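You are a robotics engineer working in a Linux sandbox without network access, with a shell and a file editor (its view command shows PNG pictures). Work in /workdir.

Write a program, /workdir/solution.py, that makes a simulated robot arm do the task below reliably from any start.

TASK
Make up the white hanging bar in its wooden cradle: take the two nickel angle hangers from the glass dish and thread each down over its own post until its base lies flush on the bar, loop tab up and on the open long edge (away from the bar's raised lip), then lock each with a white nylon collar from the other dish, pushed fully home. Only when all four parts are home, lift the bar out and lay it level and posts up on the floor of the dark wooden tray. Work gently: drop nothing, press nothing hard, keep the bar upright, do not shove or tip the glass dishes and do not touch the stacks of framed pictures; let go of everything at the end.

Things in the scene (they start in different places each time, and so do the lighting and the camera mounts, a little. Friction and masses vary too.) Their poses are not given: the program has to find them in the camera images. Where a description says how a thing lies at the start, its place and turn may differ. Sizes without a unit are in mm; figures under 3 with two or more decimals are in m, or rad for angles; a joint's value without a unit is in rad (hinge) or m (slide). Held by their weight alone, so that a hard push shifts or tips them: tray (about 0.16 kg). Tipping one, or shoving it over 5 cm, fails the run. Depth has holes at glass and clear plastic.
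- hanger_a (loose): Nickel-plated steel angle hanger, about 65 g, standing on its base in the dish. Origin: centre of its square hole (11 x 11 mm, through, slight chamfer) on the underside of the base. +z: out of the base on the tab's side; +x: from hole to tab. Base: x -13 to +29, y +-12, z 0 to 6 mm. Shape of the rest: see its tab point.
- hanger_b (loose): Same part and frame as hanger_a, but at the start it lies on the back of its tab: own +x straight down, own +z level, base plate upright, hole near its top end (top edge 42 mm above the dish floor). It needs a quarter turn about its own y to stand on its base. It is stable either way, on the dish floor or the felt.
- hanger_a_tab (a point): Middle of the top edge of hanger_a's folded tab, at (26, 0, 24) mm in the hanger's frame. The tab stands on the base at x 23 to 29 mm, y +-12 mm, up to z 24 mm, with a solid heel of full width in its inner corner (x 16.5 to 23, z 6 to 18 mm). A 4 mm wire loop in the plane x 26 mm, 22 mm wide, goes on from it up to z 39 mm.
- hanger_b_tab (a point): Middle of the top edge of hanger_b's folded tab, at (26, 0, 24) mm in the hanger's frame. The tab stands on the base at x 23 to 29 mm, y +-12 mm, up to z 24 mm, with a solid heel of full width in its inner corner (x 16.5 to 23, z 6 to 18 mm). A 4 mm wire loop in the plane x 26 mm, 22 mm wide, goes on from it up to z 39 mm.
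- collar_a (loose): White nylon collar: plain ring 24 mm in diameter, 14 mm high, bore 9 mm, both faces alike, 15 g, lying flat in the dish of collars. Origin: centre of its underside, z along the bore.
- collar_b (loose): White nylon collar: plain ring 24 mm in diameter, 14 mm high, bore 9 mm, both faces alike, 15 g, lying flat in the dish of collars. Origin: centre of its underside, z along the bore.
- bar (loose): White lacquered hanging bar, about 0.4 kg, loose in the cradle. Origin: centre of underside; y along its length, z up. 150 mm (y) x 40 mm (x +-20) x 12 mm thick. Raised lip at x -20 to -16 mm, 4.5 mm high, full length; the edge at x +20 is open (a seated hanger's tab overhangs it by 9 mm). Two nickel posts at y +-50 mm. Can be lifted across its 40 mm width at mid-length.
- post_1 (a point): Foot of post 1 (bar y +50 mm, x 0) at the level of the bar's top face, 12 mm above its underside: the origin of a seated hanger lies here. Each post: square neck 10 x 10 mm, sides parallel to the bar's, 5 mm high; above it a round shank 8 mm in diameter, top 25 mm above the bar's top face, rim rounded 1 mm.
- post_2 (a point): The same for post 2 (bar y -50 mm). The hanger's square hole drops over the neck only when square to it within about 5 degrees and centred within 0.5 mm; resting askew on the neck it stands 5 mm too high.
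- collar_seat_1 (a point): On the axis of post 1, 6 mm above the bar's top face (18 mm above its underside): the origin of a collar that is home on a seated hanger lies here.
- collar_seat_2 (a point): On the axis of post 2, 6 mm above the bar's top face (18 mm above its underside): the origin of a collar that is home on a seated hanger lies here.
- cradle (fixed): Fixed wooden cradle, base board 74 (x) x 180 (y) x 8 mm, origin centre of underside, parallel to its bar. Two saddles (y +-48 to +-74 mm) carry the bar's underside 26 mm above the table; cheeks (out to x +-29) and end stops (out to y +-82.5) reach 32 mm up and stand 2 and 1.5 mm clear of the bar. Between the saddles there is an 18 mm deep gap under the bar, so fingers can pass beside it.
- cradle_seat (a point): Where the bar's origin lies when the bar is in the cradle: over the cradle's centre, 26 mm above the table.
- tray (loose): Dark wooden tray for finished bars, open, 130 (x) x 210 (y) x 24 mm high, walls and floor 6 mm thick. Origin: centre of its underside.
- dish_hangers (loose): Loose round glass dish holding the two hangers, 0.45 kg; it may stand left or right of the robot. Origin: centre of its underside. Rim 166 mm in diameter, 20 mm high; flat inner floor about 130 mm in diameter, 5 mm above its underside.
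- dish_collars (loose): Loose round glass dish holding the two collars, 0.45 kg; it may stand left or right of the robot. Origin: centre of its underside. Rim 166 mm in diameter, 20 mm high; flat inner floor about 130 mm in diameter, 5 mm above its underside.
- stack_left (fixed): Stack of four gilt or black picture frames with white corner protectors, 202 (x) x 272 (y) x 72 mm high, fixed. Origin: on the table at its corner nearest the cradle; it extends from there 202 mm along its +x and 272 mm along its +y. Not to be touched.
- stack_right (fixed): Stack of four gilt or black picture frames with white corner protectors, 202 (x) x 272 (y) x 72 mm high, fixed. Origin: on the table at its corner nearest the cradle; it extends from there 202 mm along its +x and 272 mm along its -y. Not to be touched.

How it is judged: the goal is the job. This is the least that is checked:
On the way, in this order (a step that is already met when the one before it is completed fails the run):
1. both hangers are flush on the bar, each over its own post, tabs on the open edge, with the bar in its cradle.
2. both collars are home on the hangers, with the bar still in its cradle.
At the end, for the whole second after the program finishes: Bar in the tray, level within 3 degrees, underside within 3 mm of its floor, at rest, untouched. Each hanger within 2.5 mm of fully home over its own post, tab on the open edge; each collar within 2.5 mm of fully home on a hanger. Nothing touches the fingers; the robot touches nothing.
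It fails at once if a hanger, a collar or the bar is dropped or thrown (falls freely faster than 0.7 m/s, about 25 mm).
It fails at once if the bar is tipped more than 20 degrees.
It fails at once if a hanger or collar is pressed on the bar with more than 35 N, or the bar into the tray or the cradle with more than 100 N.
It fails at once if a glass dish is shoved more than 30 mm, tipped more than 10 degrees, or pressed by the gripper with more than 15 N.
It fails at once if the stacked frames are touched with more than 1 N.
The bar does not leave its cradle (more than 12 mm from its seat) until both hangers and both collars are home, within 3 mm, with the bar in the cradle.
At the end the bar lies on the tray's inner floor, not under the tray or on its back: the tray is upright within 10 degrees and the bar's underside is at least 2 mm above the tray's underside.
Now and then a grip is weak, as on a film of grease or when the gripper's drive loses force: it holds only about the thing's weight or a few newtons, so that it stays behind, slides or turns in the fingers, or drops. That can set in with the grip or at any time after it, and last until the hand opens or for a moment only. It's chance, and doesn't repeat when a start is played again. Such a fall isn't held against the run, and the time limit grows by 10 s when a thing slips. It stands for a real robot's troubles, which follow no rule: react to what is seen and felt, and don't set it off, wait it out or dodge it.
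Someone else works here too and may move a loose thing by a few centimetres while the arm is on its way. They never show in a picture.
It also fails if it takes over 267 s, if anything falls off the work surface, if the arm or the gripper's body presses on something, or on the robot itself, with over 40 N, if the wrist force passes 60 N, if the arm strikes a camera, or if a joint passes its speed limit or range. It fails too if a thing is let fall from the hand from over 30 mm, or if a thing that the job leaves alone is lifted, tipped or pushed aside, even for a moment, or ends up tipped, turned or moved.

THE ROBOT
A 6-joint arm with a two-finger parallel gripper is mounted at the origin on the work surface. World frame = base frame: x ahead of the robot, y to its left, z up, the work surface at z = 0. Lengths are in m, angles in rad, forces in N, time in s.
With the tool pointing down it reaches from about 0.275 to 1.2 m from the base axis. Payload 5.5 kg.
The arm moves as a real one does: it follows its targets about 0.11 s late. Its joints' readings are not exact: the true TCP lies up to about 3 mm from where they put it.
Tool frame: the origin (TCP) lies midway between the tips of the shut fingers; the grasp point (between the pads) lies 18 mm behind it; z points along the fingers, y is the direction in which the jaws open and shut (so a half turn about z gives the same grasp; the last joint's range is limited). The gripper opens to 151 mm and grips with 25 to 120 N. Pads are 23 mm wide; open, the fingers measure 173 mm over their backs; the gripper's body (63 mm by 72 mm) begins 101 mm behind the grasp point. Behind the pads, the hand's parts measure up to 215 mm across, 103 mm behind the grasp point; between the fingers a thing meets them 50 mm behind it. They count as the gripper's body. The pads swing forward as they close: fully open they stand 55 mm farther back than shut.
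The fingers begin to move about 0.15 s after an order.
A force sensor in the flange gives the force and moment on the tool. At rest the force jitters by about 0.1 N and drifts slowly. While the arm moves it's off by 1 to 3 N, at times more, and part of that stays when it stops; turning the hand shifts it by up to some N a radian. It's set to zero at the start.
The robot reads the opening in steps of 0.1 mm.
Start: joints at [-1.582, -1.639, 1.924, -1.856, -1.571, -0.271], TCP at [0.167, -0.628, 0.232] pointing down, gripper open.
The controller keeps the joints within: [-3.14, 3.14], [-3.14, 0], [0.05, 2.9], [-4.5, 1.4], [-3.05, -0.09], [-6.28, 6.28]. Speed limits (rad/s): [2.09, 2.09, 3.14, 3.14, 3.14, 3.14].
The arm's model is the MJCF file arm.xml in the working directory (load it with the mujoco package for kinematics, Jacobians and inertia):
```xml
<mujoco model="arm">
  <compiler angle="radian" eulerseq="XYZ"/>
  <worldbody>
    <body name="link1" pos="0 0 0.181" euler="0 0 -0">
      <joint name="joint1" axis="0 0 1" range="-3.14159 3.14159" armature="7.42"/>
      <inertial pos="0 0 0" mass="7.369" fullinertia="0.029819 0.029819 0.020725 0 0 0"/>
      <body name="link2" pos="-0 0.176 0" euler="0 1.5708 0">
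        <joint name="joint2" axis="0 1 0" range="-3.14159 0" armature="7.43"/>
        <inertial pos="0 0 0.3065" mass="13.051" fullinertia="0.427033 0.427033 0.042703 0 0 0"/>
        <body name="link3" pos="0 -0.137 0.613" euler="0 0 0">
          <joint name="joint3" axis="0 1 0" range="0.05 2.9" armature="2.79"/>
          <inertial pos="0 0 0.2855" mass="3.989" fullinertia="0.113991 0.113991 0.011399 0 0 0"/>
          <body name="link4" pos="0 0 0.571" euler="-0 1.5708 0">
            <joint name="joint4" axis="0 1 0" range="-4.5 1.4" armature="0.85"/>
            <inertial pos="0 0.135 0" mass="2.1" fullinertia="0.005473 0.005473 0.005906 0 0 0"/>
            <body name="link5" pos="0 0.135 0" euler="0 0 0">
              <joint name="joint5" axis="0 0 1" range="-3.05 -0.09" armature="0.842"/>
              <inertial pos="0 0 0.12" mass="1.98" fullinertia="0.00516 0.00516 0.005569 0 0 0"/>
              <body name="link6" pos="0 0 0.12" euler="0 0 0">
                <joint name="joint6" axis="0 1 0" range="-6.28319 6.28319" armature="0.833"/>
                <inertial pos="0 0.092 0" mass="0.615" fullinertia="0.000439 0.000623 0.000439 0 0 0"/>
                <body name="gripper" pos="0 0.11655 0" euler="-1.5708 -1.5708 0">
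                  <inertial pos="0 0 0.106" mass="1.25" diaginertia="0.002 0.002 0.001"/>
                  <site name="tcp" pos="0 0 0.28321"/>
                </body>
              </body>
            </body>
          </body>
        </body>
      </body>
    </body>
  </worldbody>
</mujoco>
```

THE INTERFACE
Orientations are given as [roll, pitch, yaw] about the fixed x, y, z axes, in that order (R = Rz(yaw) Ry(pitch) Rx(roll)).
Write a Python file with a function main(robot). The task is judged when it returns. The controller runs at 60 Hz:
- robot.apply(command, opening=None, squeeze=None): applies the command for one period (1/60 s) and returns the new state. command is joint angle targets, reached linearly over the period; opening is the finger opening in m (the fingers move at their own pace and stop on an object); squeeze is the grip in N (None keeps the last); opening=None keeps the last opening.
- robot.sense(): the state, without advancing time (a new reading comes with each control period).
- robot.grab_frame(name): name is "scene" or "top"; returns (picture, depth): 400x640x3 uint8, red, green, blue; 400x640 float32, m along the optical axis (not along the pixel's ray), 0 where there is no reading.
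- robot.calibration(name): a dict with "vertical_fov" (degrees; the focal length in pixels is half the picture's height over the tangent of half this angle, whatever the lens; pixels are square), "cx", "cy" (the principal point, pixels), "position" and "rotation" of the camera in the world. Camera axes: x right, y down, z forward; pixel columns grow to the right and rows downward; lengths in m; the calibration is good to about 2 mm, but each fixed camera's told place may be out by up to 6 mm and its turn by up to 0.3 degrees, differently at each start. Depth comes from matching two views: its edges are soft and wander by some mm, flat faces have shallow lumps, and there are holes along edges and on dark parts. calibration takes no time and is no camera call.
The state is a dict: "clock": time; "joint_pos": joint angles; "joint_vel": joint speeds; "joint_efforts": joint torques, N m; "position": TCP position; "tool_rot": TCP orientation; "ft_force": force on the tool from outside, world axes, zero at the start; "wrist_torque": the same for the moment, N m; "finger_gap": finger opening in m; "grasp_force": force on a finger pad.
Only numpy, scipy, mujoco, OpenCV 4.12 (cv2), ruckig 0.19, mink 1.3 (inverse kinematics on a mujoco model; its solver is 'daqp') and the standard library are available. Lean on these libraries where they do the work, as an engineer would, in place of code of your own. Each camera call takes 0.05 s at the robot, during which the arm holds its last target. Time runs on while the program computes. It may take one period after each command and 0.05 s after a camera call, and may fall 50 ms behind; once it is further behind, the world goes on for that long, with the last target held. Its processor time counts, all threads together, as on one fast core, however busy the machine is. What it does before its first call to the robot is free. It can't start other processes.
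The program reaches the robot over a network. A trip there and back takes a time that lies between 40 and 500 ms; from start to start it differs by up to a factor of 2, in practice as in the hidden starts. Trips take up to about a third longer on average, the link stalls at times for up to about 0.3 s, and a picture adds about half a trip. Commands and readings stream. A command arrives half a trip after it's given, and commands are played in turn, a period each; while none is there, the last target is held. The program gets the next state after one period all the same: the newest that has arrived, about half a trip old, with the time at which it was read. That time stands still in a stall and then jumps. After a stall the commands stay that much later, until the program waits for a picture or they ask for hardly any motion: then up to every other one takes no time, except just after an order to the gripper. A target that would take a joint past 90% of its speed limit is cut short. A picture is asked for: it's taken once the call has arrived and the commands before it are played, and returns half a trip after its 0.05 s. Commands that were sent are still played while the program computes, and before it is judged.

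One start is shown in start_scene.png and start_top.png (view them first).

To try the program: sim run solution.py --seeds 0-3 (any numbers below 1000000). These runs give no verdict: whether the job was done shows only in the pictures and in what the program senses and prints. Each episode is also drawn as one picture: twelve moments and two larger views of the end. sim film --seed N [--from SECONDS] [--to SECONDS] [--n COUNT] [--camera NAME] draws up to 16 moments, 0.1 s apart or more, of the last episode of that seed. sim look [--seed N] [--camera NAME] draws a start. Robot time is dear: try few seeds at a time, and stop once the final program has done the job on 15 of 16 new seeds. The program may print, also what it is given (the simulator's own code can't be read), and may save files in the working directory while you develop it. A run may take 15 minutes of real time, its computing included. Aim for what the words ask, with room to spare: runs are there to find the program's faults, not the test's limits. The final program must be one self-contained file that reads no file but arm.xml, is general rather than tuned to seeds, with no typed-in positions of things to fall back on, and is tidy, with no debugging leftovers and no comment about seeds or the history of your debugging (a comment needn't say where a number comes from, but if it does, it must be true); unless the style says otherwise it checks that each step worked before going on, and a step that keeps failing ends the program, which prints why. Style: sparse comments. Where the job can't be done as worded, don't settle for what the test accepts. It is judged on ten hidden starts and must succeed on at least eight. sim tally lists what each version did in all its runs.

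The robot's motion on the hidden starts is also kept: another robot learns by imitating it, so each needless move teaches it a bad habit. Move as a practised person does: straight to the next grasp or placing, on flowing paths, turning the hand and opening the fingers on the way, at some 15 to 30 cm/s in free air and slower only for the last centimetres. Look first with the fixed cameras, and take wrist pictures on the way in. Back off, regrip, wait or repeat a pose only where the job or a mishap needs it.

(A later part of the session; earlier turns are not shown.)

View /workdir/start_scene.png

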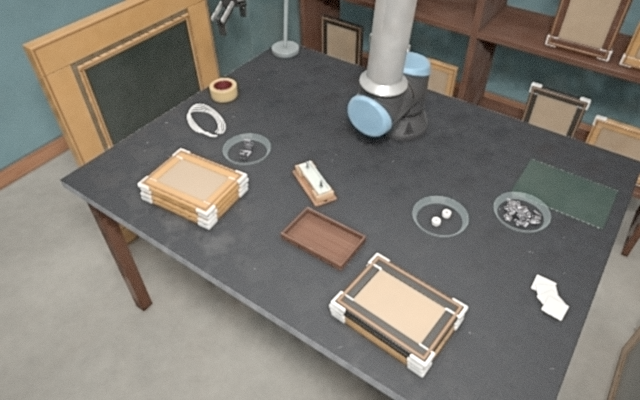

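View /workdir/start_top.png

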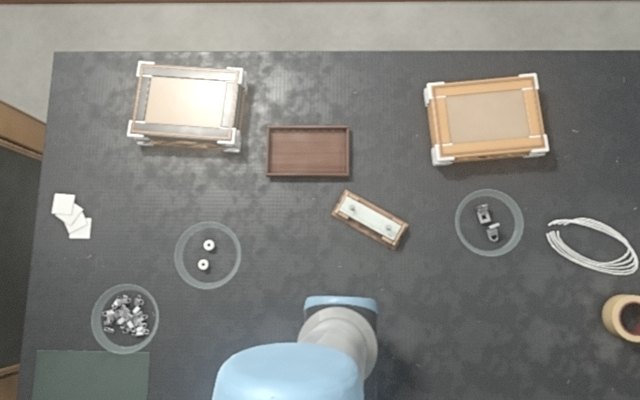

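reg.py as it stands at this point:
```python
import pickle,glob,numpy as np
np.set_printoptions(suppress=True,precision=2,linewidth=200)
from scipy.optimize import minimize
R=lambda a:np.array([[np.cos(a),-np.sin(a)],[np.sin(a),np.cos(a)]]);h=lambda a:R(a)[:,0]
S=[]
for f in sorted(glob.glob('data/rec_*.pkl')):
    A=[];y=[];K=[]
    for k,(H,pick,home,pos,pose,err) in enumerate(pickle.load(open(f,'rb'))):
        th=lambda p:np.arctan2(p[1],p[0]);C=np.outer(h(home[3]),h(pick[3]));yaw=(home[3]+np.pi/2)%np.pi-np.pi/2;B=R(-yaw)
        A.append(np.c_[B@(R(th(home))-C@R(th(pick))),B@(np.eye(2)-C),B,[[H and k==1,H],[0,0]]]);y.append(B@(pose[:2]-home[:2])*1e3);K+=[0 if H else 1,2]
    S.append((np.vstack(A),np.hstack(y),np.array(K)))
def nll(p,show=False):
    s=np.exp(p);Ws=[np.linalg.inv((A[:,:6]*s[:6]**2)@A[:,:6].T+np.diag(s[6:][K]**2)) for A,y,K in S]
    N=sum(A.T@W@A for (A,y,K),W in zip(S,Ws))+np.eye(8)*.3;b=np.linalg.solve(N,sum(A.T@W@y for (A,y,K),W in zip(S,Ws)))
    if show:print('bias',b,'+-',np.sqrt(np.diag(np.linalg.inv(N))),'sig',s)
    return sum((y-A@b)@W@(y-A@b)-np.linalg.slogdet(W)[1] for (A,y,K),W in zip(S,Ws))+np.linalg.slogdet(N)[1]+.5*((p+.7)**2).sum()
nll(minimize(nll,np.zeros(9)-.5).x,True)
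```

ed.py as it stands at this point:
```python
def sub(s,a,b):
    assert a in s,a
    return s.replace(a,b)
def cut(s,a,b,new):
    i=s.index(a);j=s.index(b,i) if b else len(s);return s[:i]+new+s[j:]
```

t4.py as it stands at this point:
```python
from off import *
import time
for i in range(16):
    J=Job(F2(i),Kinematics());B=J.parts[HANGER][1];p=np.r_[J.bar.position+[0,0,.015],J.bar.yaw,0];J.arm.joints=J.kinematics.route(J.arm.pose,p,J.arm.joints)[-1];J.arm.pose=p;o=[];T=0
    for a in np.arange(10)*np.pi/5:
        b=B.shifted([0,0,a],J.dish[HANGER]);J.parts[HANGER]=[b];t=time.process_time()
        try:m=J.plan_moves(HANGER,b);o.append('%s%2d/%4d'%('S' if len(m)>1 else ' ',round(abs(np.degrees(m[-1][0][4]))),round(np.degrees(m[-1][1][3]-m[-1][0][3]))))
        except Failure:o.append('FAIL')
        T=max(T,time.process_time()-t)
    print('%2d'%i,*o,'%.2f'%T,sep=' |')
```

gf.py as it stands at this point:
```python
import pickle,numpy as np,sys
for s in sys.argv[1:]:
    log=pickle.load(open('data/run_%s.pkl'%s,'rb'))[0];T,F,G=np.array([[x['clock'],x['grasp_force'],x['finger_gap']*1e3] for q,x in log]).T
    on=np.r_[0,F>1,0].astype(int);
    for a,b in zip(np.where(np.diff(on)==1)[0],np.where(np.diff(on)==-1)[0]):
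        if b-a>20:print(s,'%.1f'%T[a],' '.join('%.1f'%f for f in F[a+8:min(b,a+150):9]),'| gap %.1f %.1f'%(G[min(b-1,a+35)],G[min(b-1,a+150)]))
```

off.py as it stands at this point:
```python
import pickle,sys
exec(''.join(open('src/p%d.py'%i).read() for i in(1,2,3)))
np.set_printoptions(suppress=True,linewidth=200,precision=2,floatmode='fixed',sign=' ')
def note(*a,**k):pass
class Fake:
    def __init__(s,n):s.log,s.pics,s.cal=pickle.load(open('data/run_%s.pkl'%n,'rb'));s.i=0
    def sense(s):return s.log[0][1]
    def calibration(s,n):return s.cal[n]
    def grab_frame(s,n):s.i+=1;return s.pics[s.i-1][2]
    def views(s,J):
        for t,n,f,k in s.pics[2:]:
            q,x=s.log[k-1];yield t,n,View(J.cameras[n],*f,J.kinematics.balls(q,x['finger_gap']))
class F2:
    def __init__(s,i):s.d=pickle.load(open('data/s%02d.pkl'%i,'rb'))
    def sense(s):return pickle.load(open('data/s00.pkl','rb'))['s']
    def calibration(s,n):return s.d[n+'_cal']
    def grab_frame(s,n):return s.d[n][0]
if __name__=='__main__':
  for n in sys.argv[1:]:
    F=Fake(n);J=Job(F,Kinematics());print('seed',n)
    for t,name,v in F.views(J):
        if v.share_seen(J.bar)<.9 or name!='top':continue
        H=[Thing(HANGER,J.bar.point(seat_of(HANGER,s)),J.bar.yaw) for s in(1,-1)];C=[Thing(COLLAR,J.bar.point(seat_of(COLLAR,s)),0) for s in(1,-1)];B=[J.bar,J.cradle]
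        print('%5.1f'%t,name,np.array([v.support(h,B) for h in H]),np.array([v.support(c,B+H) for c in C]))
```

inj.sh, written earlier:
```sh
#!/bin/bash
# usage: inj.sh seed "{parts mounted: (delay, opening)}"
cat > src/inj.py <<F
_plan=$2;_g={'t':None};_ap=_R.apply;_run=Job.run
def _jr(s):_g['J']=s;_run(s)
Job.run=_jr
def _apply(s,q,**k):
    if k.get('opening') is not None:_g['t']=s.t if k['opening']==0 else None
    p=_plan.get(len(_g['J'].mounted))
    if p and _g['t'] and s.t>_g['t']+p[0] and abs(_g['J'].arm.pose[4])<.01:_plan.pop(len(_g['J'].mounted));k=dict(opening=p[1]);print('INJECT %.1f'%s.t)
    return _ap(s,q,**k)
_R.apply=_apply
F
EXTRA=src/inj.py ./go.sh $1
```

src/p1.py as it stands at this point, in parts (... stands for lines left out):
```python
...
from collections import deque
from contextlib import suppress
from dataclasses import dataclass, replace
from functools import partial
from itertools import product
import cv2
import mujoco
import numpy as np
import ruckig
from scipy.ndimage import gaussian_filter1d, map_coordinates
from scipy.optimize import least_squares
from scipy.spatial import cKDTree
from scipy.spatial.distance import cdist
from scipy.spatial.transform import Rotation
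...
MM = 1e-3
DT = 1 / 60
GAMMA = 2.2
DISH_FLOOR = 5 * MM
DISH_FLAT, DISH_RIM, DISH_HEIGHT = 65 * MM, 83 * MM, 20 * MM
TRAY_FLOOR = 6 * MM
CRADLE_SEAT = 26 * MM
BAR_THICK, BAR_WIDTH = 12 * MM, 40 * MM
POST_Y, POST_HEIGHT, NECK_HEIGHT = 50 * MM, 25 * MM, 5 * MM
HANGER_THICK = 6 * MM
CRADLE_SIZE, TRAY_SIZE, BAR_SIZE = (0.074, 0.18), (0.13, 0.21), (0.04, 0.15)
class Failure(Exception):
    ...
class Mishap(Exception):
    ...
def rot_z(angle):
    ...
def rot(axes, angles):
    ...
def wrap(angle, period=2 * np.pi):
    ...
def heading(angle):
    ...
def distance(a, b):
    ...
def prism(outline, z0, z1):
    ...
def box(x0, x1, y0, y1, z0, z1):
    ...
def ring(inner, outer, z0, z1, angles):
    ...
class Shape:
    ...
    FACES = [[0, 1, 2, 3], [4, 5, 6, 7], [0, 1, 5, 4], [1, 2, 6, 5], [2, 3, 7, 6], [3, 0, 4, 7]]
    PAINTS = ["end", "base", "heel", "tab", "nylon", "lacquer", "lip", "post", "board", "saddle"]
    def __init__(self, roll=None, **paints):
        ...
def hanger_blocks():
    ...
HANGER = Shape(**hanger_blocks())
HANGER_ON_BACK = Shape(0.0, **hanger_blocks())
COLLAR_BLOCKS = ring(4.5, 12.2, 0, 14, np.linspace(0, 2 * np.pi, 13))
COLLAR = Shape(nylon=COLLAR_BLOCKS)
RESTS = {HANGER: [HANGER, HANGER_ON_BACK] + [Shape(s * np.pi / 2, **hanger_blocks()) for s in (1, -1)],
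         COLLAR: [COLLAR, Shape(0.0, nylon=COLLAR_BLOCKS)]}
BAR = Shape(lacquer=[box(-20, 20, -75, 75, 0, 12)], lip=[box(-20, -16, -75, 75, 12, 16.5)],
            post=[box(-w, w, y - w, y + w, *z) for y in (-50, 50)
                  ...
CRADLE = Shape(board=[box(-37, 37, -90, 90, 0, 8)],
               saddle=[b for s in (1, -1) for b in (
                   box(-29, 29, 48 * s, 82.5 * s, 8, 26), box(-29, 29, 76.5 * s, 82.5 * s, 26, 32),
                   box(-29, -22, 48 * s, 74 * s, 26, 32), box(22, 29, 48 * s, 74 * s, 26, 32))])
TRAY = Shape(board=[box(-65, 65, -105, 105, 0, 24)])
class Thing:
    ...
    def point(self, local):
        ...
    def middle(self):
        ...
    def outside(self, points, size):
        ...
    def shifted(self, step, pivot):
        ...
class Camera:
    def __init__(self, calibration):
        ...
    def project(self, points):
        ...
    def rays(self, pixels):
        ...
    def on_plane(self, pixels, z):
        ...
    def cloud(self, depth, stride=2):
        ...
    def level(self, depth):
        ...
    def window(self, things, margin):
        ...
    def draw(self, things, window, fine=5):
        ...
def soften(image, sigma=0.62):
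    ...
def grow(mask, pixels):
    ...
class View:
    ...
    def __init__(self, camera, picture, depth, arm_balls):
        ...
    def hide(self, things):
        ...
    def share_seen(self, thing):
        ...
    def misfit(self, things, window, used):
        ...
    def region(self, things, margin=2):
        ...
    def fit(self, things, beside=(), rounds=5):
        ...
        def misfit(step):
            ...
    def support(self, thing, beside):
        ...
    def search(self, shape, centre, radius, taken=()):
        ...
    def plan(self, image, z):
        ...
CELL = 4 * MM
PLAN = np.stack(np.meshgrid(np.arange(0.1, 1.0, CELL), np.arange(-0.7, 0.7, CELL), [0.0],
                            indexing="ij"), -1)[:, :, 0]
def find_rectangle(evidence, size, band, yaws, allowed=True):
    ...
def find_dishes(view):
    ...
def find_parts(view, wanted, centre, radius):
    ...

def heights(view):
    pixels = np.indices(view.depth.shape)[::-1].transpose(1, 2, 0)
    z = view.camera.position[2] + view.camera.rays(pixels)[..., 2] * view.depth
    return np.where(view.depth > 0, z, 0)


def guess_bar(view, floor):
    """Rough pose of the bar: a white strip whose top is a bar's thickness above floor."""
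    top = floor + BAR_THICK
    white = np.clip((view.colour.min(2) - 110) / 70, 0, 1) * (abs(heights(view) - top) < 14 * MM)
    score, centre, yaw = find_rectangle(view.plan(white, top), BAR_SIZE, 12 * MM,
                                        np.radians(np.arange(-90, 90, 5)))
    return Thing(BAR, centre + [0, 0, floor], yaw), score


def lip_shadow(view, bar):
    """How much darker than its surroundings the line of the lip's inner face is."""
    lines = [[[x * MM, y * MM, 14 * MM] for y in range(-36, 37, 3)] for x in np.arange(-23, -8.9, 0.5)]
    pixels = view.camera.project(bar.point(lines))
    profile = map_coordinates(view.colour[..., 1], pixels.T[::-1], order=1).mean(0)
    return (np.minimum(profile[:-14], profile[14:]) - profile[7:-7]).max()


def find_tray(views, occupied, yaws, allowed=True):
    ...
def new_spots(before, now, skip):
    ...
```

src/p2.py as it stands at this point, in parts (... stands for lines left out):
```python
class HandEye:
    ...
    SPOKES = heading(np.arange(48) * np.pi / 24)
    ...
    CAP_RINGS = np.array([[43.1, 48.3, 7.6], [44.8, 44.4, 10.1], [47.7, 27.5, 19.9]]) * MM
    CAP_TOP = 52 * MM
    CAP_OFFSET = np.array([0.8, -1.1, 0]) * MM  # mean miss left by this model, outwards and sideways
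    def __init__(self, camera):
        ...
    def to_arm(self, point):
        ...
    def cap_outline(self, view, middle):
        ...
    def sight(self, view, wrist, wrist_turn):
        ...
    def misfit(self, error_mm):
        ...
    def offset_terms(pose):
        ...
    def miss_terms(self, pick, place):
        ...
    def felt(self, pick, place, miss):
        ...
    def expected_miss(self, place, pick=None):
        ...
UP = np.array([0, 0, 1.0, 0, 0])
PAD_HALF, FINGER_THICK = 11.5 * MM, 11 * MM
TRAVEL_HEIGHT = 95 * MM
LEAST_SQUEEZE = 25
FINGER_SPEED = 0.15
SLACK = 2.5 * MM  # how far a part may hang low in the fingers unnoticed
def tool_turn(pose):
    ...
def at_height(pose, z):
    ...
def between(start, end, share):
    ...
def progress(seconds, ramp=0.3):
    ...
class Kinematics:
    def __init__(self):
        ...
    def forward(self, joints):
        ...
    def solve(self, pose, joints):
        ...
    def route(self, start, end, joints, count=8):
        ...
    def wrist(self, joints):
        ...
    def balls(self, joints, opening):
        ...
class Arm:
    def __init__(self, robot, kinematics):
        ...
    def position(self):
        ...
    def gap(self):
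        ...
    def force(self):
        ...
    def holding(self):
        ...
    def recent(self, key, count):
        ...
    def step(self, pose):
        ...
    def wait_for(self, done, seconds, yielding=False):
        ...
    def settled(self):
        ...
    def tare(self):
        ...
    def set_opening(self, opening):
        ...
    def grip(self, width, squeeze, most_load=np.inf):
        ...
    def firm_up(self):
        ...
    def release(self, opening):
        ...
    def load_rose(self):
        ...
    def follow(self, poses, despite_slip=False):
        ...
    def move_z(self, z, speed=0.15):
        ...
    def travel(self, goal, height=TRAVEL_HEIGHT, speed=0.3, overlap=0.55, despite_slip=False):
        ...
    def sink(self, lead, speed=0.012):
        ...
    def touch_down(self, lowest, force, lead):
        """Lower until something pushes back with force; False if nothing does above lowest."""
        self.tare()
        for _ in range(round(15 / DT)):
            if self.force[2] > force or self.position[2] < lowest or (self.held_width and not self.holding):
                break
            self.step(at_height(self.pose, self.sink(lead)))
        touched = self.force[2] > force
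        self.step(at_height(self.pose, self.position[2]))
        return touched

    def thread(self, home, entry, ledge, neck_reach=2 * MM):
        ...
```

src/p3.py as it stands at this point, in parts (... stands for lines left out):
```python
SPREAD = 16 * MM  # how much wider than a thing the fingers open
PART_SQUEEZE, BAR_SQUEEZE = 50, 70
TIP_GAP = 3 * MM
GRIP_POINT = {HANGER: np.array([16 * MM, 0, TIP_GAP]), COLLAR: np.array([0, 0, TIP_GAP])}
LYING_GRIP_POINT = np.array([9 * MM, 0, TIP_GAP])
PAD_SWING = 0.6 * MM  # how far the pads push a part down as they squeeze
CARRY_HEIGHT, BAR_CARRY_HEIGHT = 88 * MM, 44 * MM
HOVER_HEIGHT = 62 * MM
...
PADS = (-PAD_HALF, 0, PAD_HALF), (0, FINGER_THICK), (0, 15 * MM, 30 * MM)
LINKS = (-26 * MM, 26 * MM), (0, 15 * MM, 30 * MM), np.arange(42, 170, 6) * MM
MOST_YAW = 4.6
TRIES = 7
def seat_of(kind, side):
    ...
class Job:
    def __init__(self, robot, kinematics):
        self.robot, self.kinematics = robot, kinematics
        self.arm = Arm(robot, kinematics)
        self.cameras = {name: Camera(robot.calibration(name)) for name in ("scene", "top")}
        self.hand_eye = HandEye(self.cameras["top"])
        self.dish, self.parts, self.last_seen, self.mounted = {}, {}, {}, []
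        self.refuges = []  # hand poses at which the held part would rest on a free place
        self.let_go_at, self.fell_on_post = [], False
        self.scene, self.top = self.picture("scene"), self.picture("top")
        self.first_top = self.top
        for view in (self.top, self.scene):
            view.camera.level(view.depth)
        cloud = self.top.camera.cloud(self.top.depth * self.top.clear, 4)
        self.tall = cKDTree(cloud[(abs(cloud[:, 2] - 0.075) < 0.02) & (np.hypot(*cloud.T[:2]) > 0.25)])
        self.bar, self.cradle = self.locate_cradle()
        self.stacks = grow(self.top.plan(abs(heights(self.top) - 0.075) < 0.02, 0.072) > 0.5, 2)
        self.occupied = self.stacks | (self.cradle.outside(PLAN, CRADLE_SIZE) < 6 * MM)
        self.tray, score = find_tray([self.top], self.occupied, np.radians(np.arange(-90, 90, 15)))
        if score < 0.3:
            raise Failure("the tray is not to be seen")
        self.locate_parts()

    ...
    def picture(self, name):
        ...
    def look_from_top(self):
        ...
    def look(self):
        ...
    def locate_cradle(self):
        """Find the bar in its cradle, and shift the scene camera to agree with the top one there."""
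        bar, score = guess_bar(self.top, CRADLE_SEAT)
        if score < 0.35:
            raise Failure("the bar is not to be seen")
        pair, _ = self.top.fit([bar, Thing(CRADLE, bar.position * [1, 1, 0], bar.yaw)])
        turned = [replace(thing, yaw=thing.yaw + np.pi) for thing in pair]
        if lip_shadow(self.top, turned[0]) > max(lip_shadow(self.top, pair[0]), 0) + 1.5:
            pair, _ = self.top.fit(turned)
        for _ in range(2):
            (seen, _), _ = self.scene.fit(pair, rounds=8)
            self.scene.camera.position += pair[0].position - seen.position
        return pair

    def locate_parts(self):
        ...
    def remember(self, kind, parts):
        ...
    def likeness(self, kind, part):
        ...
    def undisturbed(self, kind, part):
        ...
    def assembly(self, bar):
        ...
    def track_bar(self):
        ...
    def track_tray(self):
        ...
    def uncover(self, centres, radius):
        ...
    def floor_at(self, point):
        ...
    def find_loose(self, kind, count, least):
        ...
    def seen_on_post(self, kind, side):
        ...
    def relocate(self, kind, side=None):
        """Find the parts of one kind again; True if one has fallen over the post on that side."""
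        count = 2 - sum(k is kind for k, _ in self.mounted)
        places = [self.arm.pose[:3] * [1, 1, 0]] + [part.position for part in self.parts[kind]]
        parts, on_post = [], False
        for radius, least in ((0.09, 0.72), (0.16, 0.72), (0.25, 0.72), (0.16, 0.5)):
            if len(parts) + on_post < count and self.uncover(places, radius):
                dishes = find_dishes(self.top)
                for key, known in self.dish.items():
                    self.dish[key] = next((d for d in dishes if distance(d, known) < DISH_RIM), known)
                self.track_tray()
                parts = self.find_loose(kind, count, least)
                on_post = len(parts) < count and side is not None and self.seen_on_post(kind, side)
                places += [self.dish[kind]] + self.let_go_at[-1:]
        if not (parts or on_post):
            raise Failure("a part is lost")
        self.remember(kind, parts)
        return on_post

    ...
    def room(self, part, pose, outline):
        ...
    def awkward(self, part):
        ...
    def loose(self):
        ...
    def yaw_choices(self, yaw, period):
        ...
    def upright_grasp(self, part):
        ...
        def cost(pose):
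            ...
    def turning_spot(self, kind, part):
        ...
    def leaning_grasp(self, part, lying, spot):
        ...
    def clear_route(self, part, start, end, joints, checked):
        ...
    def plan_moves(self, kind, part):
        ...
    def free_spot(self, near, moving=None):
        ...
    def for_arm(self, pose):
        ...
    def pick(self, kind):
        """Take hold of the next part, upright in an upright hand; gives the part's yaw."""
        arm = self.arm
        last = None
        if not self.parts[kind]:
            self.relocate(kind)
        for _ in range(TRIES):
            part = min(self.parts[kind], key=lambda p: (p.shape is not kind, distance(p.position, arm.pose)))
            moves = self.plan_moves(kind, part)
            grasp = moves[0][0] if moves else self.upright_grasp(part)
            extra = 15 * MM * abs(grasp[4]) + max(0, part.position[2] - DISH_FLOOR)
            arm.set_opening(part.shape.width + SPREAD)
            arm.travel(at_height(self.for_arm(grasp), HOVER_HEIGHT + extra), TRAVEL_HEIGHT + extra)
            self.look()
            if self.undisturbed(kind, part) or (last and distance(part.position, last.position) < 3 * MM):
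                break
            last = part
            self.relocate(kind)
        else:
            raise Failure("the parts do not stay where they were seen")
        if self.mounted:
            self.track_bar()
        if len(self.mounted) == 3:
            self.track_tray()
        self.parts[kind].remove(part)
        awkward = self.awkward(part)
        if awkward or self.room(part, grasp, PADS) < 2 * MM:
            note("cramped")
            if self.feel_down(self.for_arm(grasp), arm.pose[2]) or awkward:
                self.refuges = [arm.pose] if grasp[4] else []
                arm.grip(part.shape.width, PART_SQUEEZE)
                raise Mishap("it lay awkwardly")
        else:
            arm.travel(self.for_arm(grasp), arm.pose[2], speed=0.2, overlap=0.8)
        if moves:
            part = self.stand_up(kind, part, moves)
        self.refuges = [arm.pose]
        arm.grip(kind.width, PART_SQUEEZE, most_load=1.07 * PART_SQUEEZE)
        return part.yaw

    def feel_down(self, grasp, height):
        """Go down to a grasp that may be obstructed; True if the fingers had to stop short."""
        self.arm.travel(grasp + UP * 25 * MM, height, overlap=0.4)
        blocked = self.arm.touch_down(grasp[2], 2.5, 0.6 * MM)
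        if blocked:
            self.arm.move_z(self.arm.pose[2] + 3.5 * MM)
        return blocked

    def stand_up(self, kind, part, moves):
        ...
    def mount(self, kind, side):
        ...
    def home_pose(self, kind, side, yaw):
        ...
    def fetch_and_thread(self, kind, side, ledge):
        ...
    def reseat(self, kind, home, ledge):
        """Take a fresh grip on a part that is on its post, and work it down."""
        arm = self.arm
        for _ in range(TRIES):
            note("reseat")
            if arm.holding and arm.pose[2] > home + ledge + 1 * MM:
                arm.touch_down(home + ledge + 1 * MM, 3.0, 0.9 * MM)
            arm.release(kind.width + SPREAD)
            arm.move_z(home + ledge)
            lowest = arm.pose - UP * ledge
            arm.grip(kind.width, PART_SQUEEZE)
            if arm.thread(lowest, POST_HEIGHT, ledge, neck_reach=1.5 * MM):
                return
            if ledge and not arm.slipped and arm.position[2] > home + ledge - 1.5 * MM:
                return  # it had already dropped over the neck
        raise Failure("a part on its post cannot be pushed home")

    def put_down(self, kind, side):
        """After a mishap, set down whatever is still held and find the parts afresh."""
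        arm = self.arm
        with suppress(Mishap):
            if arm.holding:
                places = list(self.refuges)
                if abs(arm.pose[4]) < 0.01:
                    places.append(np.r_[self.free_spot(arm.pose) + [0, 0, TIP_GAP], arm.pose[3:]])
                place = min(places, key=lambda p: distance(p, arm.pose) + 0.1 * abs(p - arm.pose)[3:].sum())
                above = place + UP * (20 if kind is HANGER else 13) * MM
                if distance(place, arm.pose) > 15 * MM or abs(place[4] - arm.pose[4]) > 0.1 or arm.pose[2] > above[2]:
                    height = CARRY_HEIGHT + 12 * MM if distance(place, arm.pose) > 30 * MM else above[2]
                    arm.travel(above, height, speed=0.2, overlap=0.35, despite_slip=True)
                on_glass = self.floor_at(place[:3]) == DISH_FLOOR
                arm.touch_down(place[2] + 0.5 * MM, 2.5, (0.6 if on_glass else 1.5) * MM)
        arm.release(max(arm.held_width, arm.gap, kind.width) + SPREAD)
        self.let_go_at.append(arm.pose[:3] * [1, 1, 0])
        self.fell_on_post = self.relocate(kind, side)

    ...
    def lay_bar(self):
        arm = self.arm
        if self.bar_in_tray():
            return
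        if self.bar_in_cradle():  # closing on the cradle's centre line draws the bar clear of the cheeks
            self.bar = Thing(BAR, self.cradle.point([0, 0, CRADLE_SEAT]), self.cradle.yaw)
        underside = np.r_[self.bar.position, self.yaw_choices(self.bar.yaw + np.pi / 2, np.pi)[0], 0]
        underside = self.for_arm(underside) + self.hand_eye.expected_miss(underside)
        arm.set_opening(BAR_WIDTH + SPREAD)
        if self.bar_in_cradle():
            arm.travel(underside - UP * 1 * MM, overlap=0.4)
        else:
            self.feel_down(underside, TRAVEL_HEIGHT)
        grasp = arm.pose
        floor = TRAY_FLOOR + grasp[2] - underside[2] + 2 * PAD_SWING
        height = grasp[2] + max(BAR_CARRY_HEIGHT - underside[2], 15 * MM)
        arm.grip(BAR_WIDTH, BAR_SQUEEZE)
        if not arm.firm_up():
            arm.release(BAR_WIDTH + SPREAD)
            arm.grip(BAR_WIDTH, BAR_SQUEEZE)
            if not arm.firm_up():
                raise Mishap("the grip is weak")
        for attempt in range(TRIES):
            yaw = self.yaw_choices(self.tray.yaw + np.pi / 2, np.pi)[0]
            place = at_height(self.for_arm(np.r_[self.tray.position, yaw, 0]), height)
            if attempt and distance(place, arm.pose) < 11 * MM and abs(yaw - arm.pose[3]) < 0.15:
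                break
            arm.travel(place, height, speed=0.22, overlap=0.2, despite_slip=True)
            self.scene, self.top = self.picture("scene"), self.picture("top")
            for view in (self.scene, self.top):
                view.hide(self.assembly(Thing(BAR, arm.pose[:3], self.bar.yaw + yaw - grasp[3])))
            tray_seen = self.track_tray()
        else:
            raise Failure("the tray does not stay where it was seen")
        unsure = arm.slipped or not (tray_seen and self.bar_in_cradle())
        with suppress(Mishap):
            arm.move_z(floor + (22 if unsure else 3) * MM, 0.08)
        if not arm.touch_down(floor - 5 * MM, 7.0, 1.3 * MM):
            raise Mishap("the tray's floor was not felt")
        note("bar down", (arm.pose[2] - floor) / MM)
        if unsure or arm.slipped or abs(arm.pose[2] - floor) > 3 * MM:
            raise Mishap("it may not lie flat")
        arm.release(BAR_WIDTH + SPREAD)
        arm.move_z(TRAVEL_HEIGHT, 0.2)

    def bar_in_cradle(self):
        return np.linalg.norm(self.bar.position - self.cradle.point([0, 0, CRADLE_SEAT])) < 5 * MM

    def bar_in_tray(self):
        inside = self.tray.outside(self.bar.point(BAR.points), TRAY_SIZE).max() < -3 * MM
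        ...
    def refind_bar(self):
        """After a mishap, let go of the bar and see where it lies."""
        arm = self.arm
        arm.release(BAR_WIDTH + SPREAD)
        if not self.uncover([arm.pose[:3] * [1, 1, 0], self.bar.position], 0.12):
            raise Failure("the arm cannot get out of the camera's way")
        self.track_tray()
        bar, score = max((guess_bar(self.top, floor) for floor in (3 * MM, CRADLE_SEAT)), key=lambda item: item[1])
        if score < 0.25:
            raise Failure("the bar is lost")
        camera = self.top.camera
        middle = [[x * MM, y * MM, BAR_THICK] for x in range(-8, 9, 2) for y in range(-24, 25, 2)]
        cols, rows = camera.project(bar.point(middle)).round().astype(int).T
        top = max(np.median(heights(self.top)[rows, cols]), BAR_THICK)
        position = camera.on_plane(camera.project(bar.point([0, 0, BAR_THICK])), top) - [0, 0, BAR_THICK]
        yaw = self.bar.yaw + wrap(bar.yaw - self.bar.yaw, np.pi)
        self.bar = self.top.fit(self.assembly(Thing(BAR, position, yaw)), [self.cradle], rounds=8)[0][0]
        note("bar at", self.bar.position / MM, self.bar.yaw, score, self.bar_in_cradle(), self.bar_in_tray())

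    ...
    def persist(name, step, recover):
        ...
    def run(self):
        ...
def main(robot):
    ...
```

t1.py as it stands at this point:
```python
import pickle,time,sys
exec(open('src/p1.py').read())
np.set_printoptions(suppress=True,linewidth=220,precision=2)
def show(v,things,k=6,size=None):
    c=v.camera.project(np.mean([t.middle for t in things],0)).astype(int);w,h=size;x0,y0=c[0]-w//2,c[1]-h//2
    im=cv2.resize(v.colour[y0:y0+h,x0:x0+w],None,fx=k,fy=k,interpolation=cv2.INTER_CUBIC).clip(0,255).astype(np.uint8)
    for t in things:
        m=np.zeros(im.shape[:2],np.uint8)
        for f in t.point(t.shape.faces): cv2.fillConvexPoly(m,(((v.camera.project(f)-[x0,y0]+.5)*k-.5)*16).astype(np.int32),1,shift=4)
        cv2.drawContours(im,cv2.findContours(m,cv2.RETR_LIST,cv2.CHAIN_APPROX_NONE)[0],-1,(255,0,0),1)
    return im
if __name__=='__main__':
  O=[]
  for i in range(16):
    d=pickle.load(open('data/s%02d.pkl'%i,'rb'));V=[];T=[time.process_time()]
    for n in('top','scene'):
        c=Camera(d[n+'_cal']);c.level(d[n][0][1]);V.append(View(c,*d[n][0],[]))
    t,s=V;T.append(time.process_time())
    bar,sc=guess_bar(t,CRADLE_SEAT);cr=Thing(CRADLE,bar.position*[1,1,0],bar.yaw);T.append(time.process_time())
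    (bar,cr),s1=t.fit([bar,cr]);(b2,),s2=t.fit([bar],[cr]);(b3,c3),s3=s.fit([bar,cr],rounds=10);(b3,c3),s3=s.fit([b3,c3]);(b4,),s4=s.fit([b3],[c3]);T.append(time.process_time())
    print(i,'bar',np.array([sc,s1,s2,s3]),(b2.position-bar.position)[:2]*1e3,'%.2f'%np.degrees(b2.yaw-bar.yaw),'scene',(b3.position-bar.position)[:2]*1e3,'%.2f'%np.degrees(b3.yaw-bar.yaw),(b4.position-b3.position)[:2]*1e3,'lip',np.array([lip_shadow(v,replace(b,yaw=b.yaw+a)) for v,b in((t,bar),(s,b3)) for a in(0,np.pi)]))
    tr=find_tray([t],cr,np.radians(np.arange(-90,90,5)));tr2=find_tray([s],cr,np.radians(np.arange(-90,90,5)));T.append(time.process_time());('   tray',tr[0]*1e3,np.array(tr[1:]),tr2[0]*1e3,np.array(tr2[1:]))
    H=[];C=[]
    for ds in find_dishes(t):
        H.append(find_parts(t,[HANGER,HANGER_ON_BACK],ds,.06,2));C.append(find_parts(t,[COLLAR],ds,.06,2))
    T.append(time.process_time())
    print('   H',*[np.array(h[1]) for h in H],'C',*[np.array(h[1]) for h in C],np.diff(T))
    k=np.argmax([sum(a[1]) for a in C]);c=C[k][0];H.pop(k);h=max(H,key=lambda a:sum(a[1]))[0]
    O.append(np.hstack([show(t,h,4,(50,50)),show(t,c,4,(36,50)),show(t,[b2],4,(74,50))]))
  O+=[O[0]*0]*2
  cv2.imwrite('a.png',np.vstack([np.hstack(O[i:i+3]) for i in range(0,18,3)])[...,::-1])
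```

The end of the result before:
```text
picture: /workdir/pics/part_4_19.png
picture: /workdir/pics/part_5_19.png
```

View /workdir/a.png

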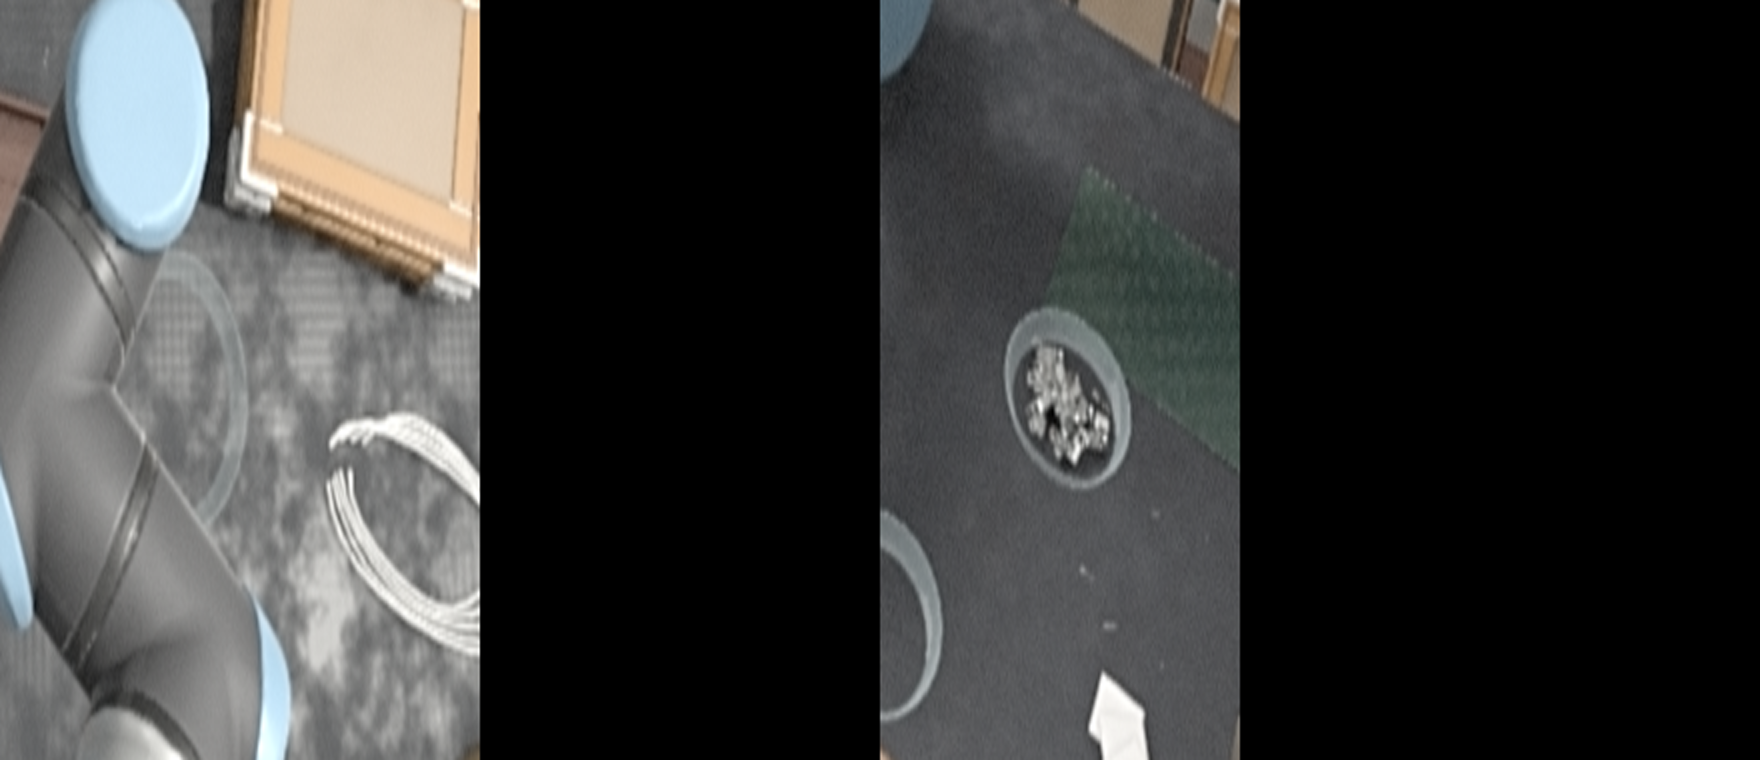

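```bash
cd /workdir; python -c "
import cv2,numpy as np
a,b=[cv2.imread('pics/part_%d_19.png'%i) for i in(4,5)]
cv2.imwrite('a.png',cv2.resize(np.hstack([a[170:330,170:370],b[170:330,210:410]]),None,fx=3,fy=3,interpolation=2))"
```

View /workdir/a.png

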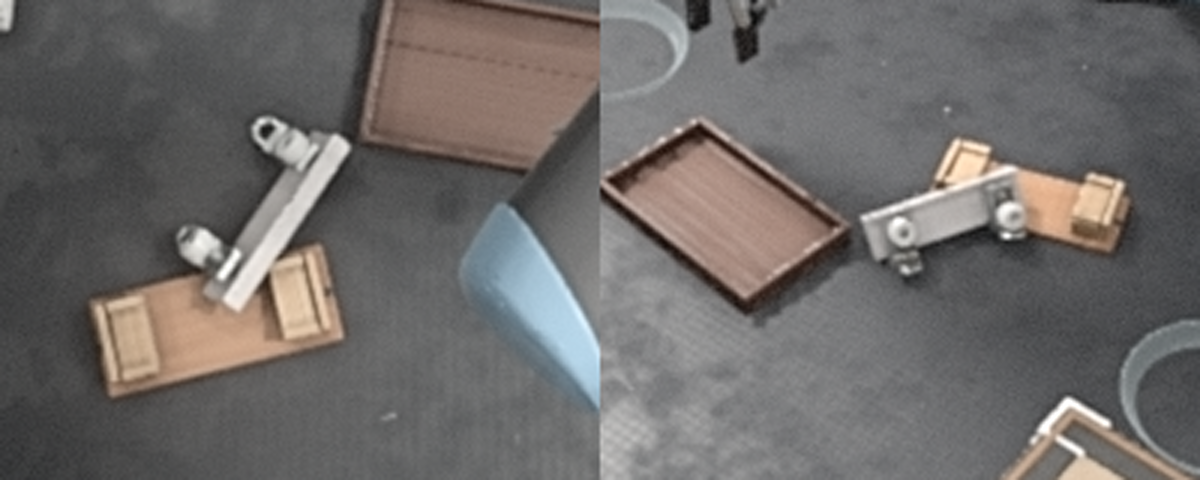

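```bash
cd /workdir; python reg.py; python - <<'E'
from ed import *
s=open('src/p1.py').read()
s=cut(s,"def guess_bar","def lip_shadow",'''def guess_bar(view, floor, yaws, allowed=True):
    """Rough pose of the bar: a white strip that stands about a bar's thickness above floor."""
    top = floor + BAR_THICK
    white = np.clip((view.colour.min(2) - 110) / 70, 0, 1) * (abs(heights(view) - top - 5 * MM) < 18 * MM)
    score, centre, yaw = find_rectangle(view.plan(white, top), BAR_SIZE, 12 * MM, yaws, allowed)
    return Thing(BAR, centre + [0, 0, floor], yaw), score


''')
open('src/p1.py','w').write(s)
s=open('src/p2.py').read()
s=sub(s,"            self.step(at_height(self.pose, self.sink(lead)))\n","            if self.force[2] < 1.5:\n                self.force_zero += self.force * DT  # follow the sensor's drift\n            self.step(at_height(self.pose, self.sink(lead)))\n")
open('src/p2.py','w').write(s)
s=open('src/p3.py').read()
s=sub(s,"guess_bar(self.top, CRADLE_SEAT)","guess_bar(self.top, CRADLE_SEAT, np.radians(np.arange(-90, 90, 5)), ~self.stacks)")
s=cut(s,"        arm.release(BAR_WIDTH + SPREAD)\n        if not self.uncover","        camera = self.top.camera",'''        arm.release(BAR_WIDTH + SPREAD)
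        place, yaws = arm.pose[:3] * [1, 1, 0], arm.pose[3] + self.bar_turn + np.radians(np.arange(-30, 31, 5))
        if not self.uncover([place], 0.16):
            raise Failure("the arm cannot get out of the camera's way")
        self.track_tray()
        near = distance(PLAN, place) < 0.11
        bar, score = max((guess_bar(self.top, floor, yaws, near) for floor in (TRAY_FLOOR, CRADLE_SEAT)),
                         key=lambda item: item[1])
''')
s=cut(s,"        yaw = self.bar.yaw + wrap(bar.yaw","        note(\"bar at",'''        (self.bar, *_), fit = self.top.fit(self.assembly(Thing(BAR, position, bar.yaw)), [self.cradle], rounds=8)
        note("fit", fit)
        if score < 0.45 or fit < 0.6:
            raise Failure("the bar has fallen and does not lie upright")
''')
s=sub(s,"        arm.set_opening(BAR_WIDTH + SPREAD)\n","        self.bar_turn = self.bar.yaw - underside[3]\n        arm.set_opening(BAR_WIDTH + SPREAD)\n")
s=sub(s,"self.bar.yaw + yaw - grasp[3]","yaw + self.bar_turn")
s=sub(s,"= [], False\n        self.scene","= [], False\n        self.bar_turn = 0.0  # the held bar's yaw less the hand's\n        self.scene")
s=sub(s,"blocked = self.arm.touch_down(grasp[2], 2.5, 0.6 * MM)","blocked = self.lower_onto(grasp)")
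s=cut(s,"                on_glass =","        arm.release(max(","                self.lower_onto(place)\n")
s=sub(s,"    def feel_down",'''    def lower_onto(self, pose):
        on_glass = self.floor_at(pose[:3]) == DISH_FLOOR
        force, lead = (2.5, 0.6 * MM) if on_glass else (3.5, 1.2 * MM)
        return self.arm.touch_down(pose[2] + 0.5 * MM, force, lead)

    def feel_down''')
s=sub(s,'''        for _ in range(TRIES):
            note("reseat")''','''        jammed = arm.holding and not arm.slipped and arm.position[2] > home + 4 * MM
        if jammed and kind is COLLAR:
            raise Failure("a collar stops short of its seat")
        for _ in range(TRIES):
            note("reseat")''')
s=sub(s,"if ledge and not arm.slipped and","if ledge and not (jammed or arm.slipped) and")
s=sub(s,"            arm.move_z(home + ledge)\n","            arm.move_z(home + ledge)\n")
open('src/p3.py','w').write(s)
E
cat > build.sh <<'E'
cat src/p1.py src/p2.py src/p3.py | grep -v 'note(' > solution.py; python -c "import ast;ast.parse(open('solution.py').read())"; wc -l solution.py
E
bash build.sh; ./inj.sh 20 "{4:(0.75,.046)}";./inj.sh 21 "{0:(0.75,.03),4:(2.7,.046)}"
```

```text
bias [ 0.17 -0.5   0.02  0.07 -0.1   0.38  0.35 -0.1 ] +- [0.21 0.13 0.24 0.16 0.12 0.12 0.12 0.13] sig [0.18 0.16 0.53 0.13 0.27 0.16 0.12 0.4  0.32]
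1368 solution.py
seed 20: ran (1.57 s)
  peaks : {'wrist_N': 0.04, 'joint_speed': 0.0}
    Traceback (most recent call last):
      File "/workdir/dev.py", line 1402, in main
        try:_main(_r)
            ~~~~~^^^^
      File "/workdir/dev.py", line 1380, in main
        Job(robot, kinematics).run()
        ~~~^^^^^^^^^^^^^^^^^^^
      File "/workdir/dev.py", line 840, in __init__
        self.bar, self.cradle = self.locate_cradle()
                                ~~~~~~~~~~~~~~~~~~^^
      File "/workdir/dev.py", line 865, in locate_cradle
        bar, score = guess_bar(self.top, CRADLE_SEAT, np.radians(np.arange(-90, 90, 5)), ~self.stacks)
                                                                                          ^^^^^^^^^^^
    AttributeError: 'Job' object has no attribute 'stacks'
seed 21: ran (1.52 s)
  peaks : {'wrist_N': 0.04, 'joint_speed': 0.0}
    Traceback (most recent call last):
      File "/workdir/dev.py", line 1402, in main
        try:_main(_r)
            ~~~~~^^^^
      File "/workdir/dev.py", line 1380, in main
        Job(robot, kinematics).run()
        ~~~^^^^^^^^^^^^^^^^^^^
      File "/workdir/dev.py", line 840, in __init__
        self.bar, self.cradle = self.locate_cradle()
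                                ~~~~~~~~~~~~~~~~~~^^
      File "/workdir/dev.py", line 865, in locate_cradle
        bar, score = guess_bar(self.top, CRADLE_SEAT, np.radians(np.arange(-90, 90, 5)), ~self.stacks)
                                                                                          ^^^^^^^^^^^
    AttributeError: 'Job' object has no attribute 'stacks'
```

```bash
cd /workdir; python - <<'E'
from ed import *
s=open('src/p3.py').read()
l="        self.bar, self.cradle = self.locate_cradle()\n"
s=sub(s,l,"");s=sub(s,"        self.occupied =",l+"        self.occupied =")
open('src/p3.py','w').write(s)
E
OMP_NUM_THREADS=1 python t4.py | grep -c FAIL; ./inj.sh 20 "{4:(0.75,.046)}";./inj.sh 21 "{0:(0.75,.03),4:(2.7,.046)}"
```

```text
0
seed 20: stopped at 53.23 s: the force at the wrist passed 60 N (53.23 s, 0.93 s of it while the program computed)
  peaks : {'wrist_N': 62.5, 'joint_speed': 0.63}; upsets: ['tray was moved 26 mm at 3.3 s']
    7.9 thread 51.2
    10.9   stuck 4.8
    12.7 seated: miss [ 0.79 -0.41 -0.  ] aim [0. 0.]
    20.9 stood at [3.36] [-4.15 -0.52] [-4.5   1.05]
    25.8 thread 50.6
    30.1 seated: miss [-0.07 -0.4  -0.04] aim [-0.17 -0.37]
    37.0 thread 50.9
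    39.9 seated: miss [-0.11 -0.4   0.34] aim [-0.19 -0.37]
    42.5 tray [652. -84.   0.] [0.   1.04]
    46.4 thread 50.8
    49.2 seated: miss [ 0.12 -0.37  0.26] aim [-0.06 -0.36]
    INJECT 52.8
    53.0 WEAK 22.537428438663483
seed 20 drawn, picture: /workdir/pics/film_53_20.png
seed 21: ran (100.72 s, 7.11 s of it while the program computed)
  peaks : {'wrist_N': 6.46, 'joint_speed': 0.41}
    INJECT 8.0
    8.3 WEAK 27.14254769962281
    8.5 mishap
    first hanger: it slipped in the fingers
    10.5 tray [656.  28.   0.] [0.   1.04]
    10.5 loose (1, [423.0, 372.0, 5.0], 2.48, 0.87) (0, [450.0, 327.0, 5.0], 2.62, 0.75) (0, [451.0, 327.0, 5.0], 2.65, 0.75)
    10.5 loose (0, [450.0, 327.0, 5.0], 2.62, 0.75) (0, [451.0, 327.0, 5.0], 2.65, 0.75)
    13.8 cramped
    22.9 SHIFTED 54.73522472741024
    23.1 mishap
    first hanger: it slipped in the fingers
    31.6 tray [660.  28.   0.] [0.   1.09]
    31.6 loose (1, [423.0, 372.0, 5.0], 2.49, 0.87) (0, [452.0, 328.0, 5.0], 2.63, 0.82)
    31.6 loose (0, [452.0, 328.0, 5.0], 2.63, 0.82)
    35.8 SHIFTED 54.917972740622645
    36.0 mishap
    first hanger: it slipped in the fingers
    44.5 tray [660.  28.   0.] [0.   1.09]
    44.5 loose (1, [422.0, 372.0, 5.0], 2.48, 0.87) (0, [452.0, 328.0, 5.0], 2.6, 0.74) (0, [453.0, 328.0, 5.0], 2.6, 0.74)
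    44.5 loose (0, [452.0, 328.0, 5.0], 2.6, 0.74) (0, [453.0, 328.0, 5.0], 2.6, 0.74)
    49.0 SHIFTED 54.94713508267978
    49.2 mishap
    first hanger: it slipped in the fingers
    58.1 tray [660.  28.   0.] [0.   1.09]
    58.1 loose (1, [423.0, 372.0, 5.0], 2.48, 0.87) (0, [453.0, 329.0, 5.0], 2.55, 0.76) (0, [453.0, 329.0, 5.0], 2.53, 0.76)
    58.1 loose (0, [453.0, 329.0, 5.0], 2.55, 0.76) (0, [453.0, 329.0, 5.0], 2.53, 0.76)
    62.5 SHIFTED 54.89933696924709
    62.7 mishap
    first hanger: it slipped in the fingers
    71.4 tray [660.  28.   0.] [0.   1.09]
    71.4 loose (1, [423.0, 372.0, 5.0], 2.47, 0.88) (0, [455.0, 329.0, 5.0], 2.49, 0.77) (0, [455.0, 329.0, 5.0], 2.49, 0.77)
    71.4 loose (0, [455.0, 329.0, 5.0], 2.49, 0.77) (0, [455.0, 329.0, 5.0], 2.49, 0.77)
    75.9 SHIFTED 54.86194154120312
    76.1 mishap
    first hanger: it slipped in the fingers
    84.6 tray [660.  28.   0.] [0.   1.09]
    84.6 loose (1, [422.0, 372.0, 5.0], 2.48, 0.87) (0, [456.0, 330.0, 5.0], 2.43, 0.78) (0, [456.0, 330.0, 5.0], 2.43, 0.78)
    84.6 loose (0, [456.0, 330.0, 5.0], 2.43, 0.78) (0, [456.0, 330.0, 5.0], 2.43, 0.78)
    89.4 SHIFTED 54.81044617017595
    89.6 mishap
    first hanger: it slipped in the fingers
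    98.0 tray [660.  28.   0.] [0.   1.09]
    98.0 loose (1, [422.0, 372.0, 5.0], 2.47, 0.87) (0, [456.0, 330.0, 5.0], 2.38, 0.74) (0, [456.0, 330.0, 5.0], 2.39, 0.75)
    98.0 loose (0, [456.0, 330.0, 5.0], 2.38, 0.74) (0, [456.0, 330.0, 5.0], 2.39, 0.75)
    Stopped: first hanger went wrong 7 times
seed 21 drawn, picture: /workdir/pics/film_54_21.png
```

```bash
cd /workdir; python gf.py 21 | head -3; cat > t5.py <<'E'
from off import *
exec(open('t1.py').read().split("if __name__")[0].split("precision=2)")[1])
F=Fake(21);J=Job(F,Kinematics());print(J.dish[HANGER]*1e3,[p.position*1e3 for p in J.parts[HANGER]]);P=[Thing(HANGER,np.array([.451,.3275,.005]),2.62)]
V=[J.top,J.scene]+[v for t,n,v in F.views(J) if 10<t<11 or 31<t<32]
cv2.imwrite('a.png',np.hstack([show(v,P,5,(60,60)) for v in V])[...,::-1])
E
python t5.py
```

View /workdir/a.png

```text
21 7.3 23.6 25.1 25.0 50.4 50.4 50.4 | gap 20.9 22.4
21 22.7 25.2 54.7 54.7 54.7 54.7 54.7 54.7 54.7 54.7 54.7 54.7 54.7 54.7 54.7 54.7 54.7 | gap 21.5 21.5
21 35.5 25.0 54.9 54.9 54.9 54.9 54.9 54.9 54.9 54.9 54.9 54.9 54.9 54.9 54.9 54.9 54.9 | gap 21.6 21.6
[ 428.00  368.00    5.00] [array([ 442.95,  354.87,    5.00]), array([ 421.79,  372.72,    5.00])]
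```

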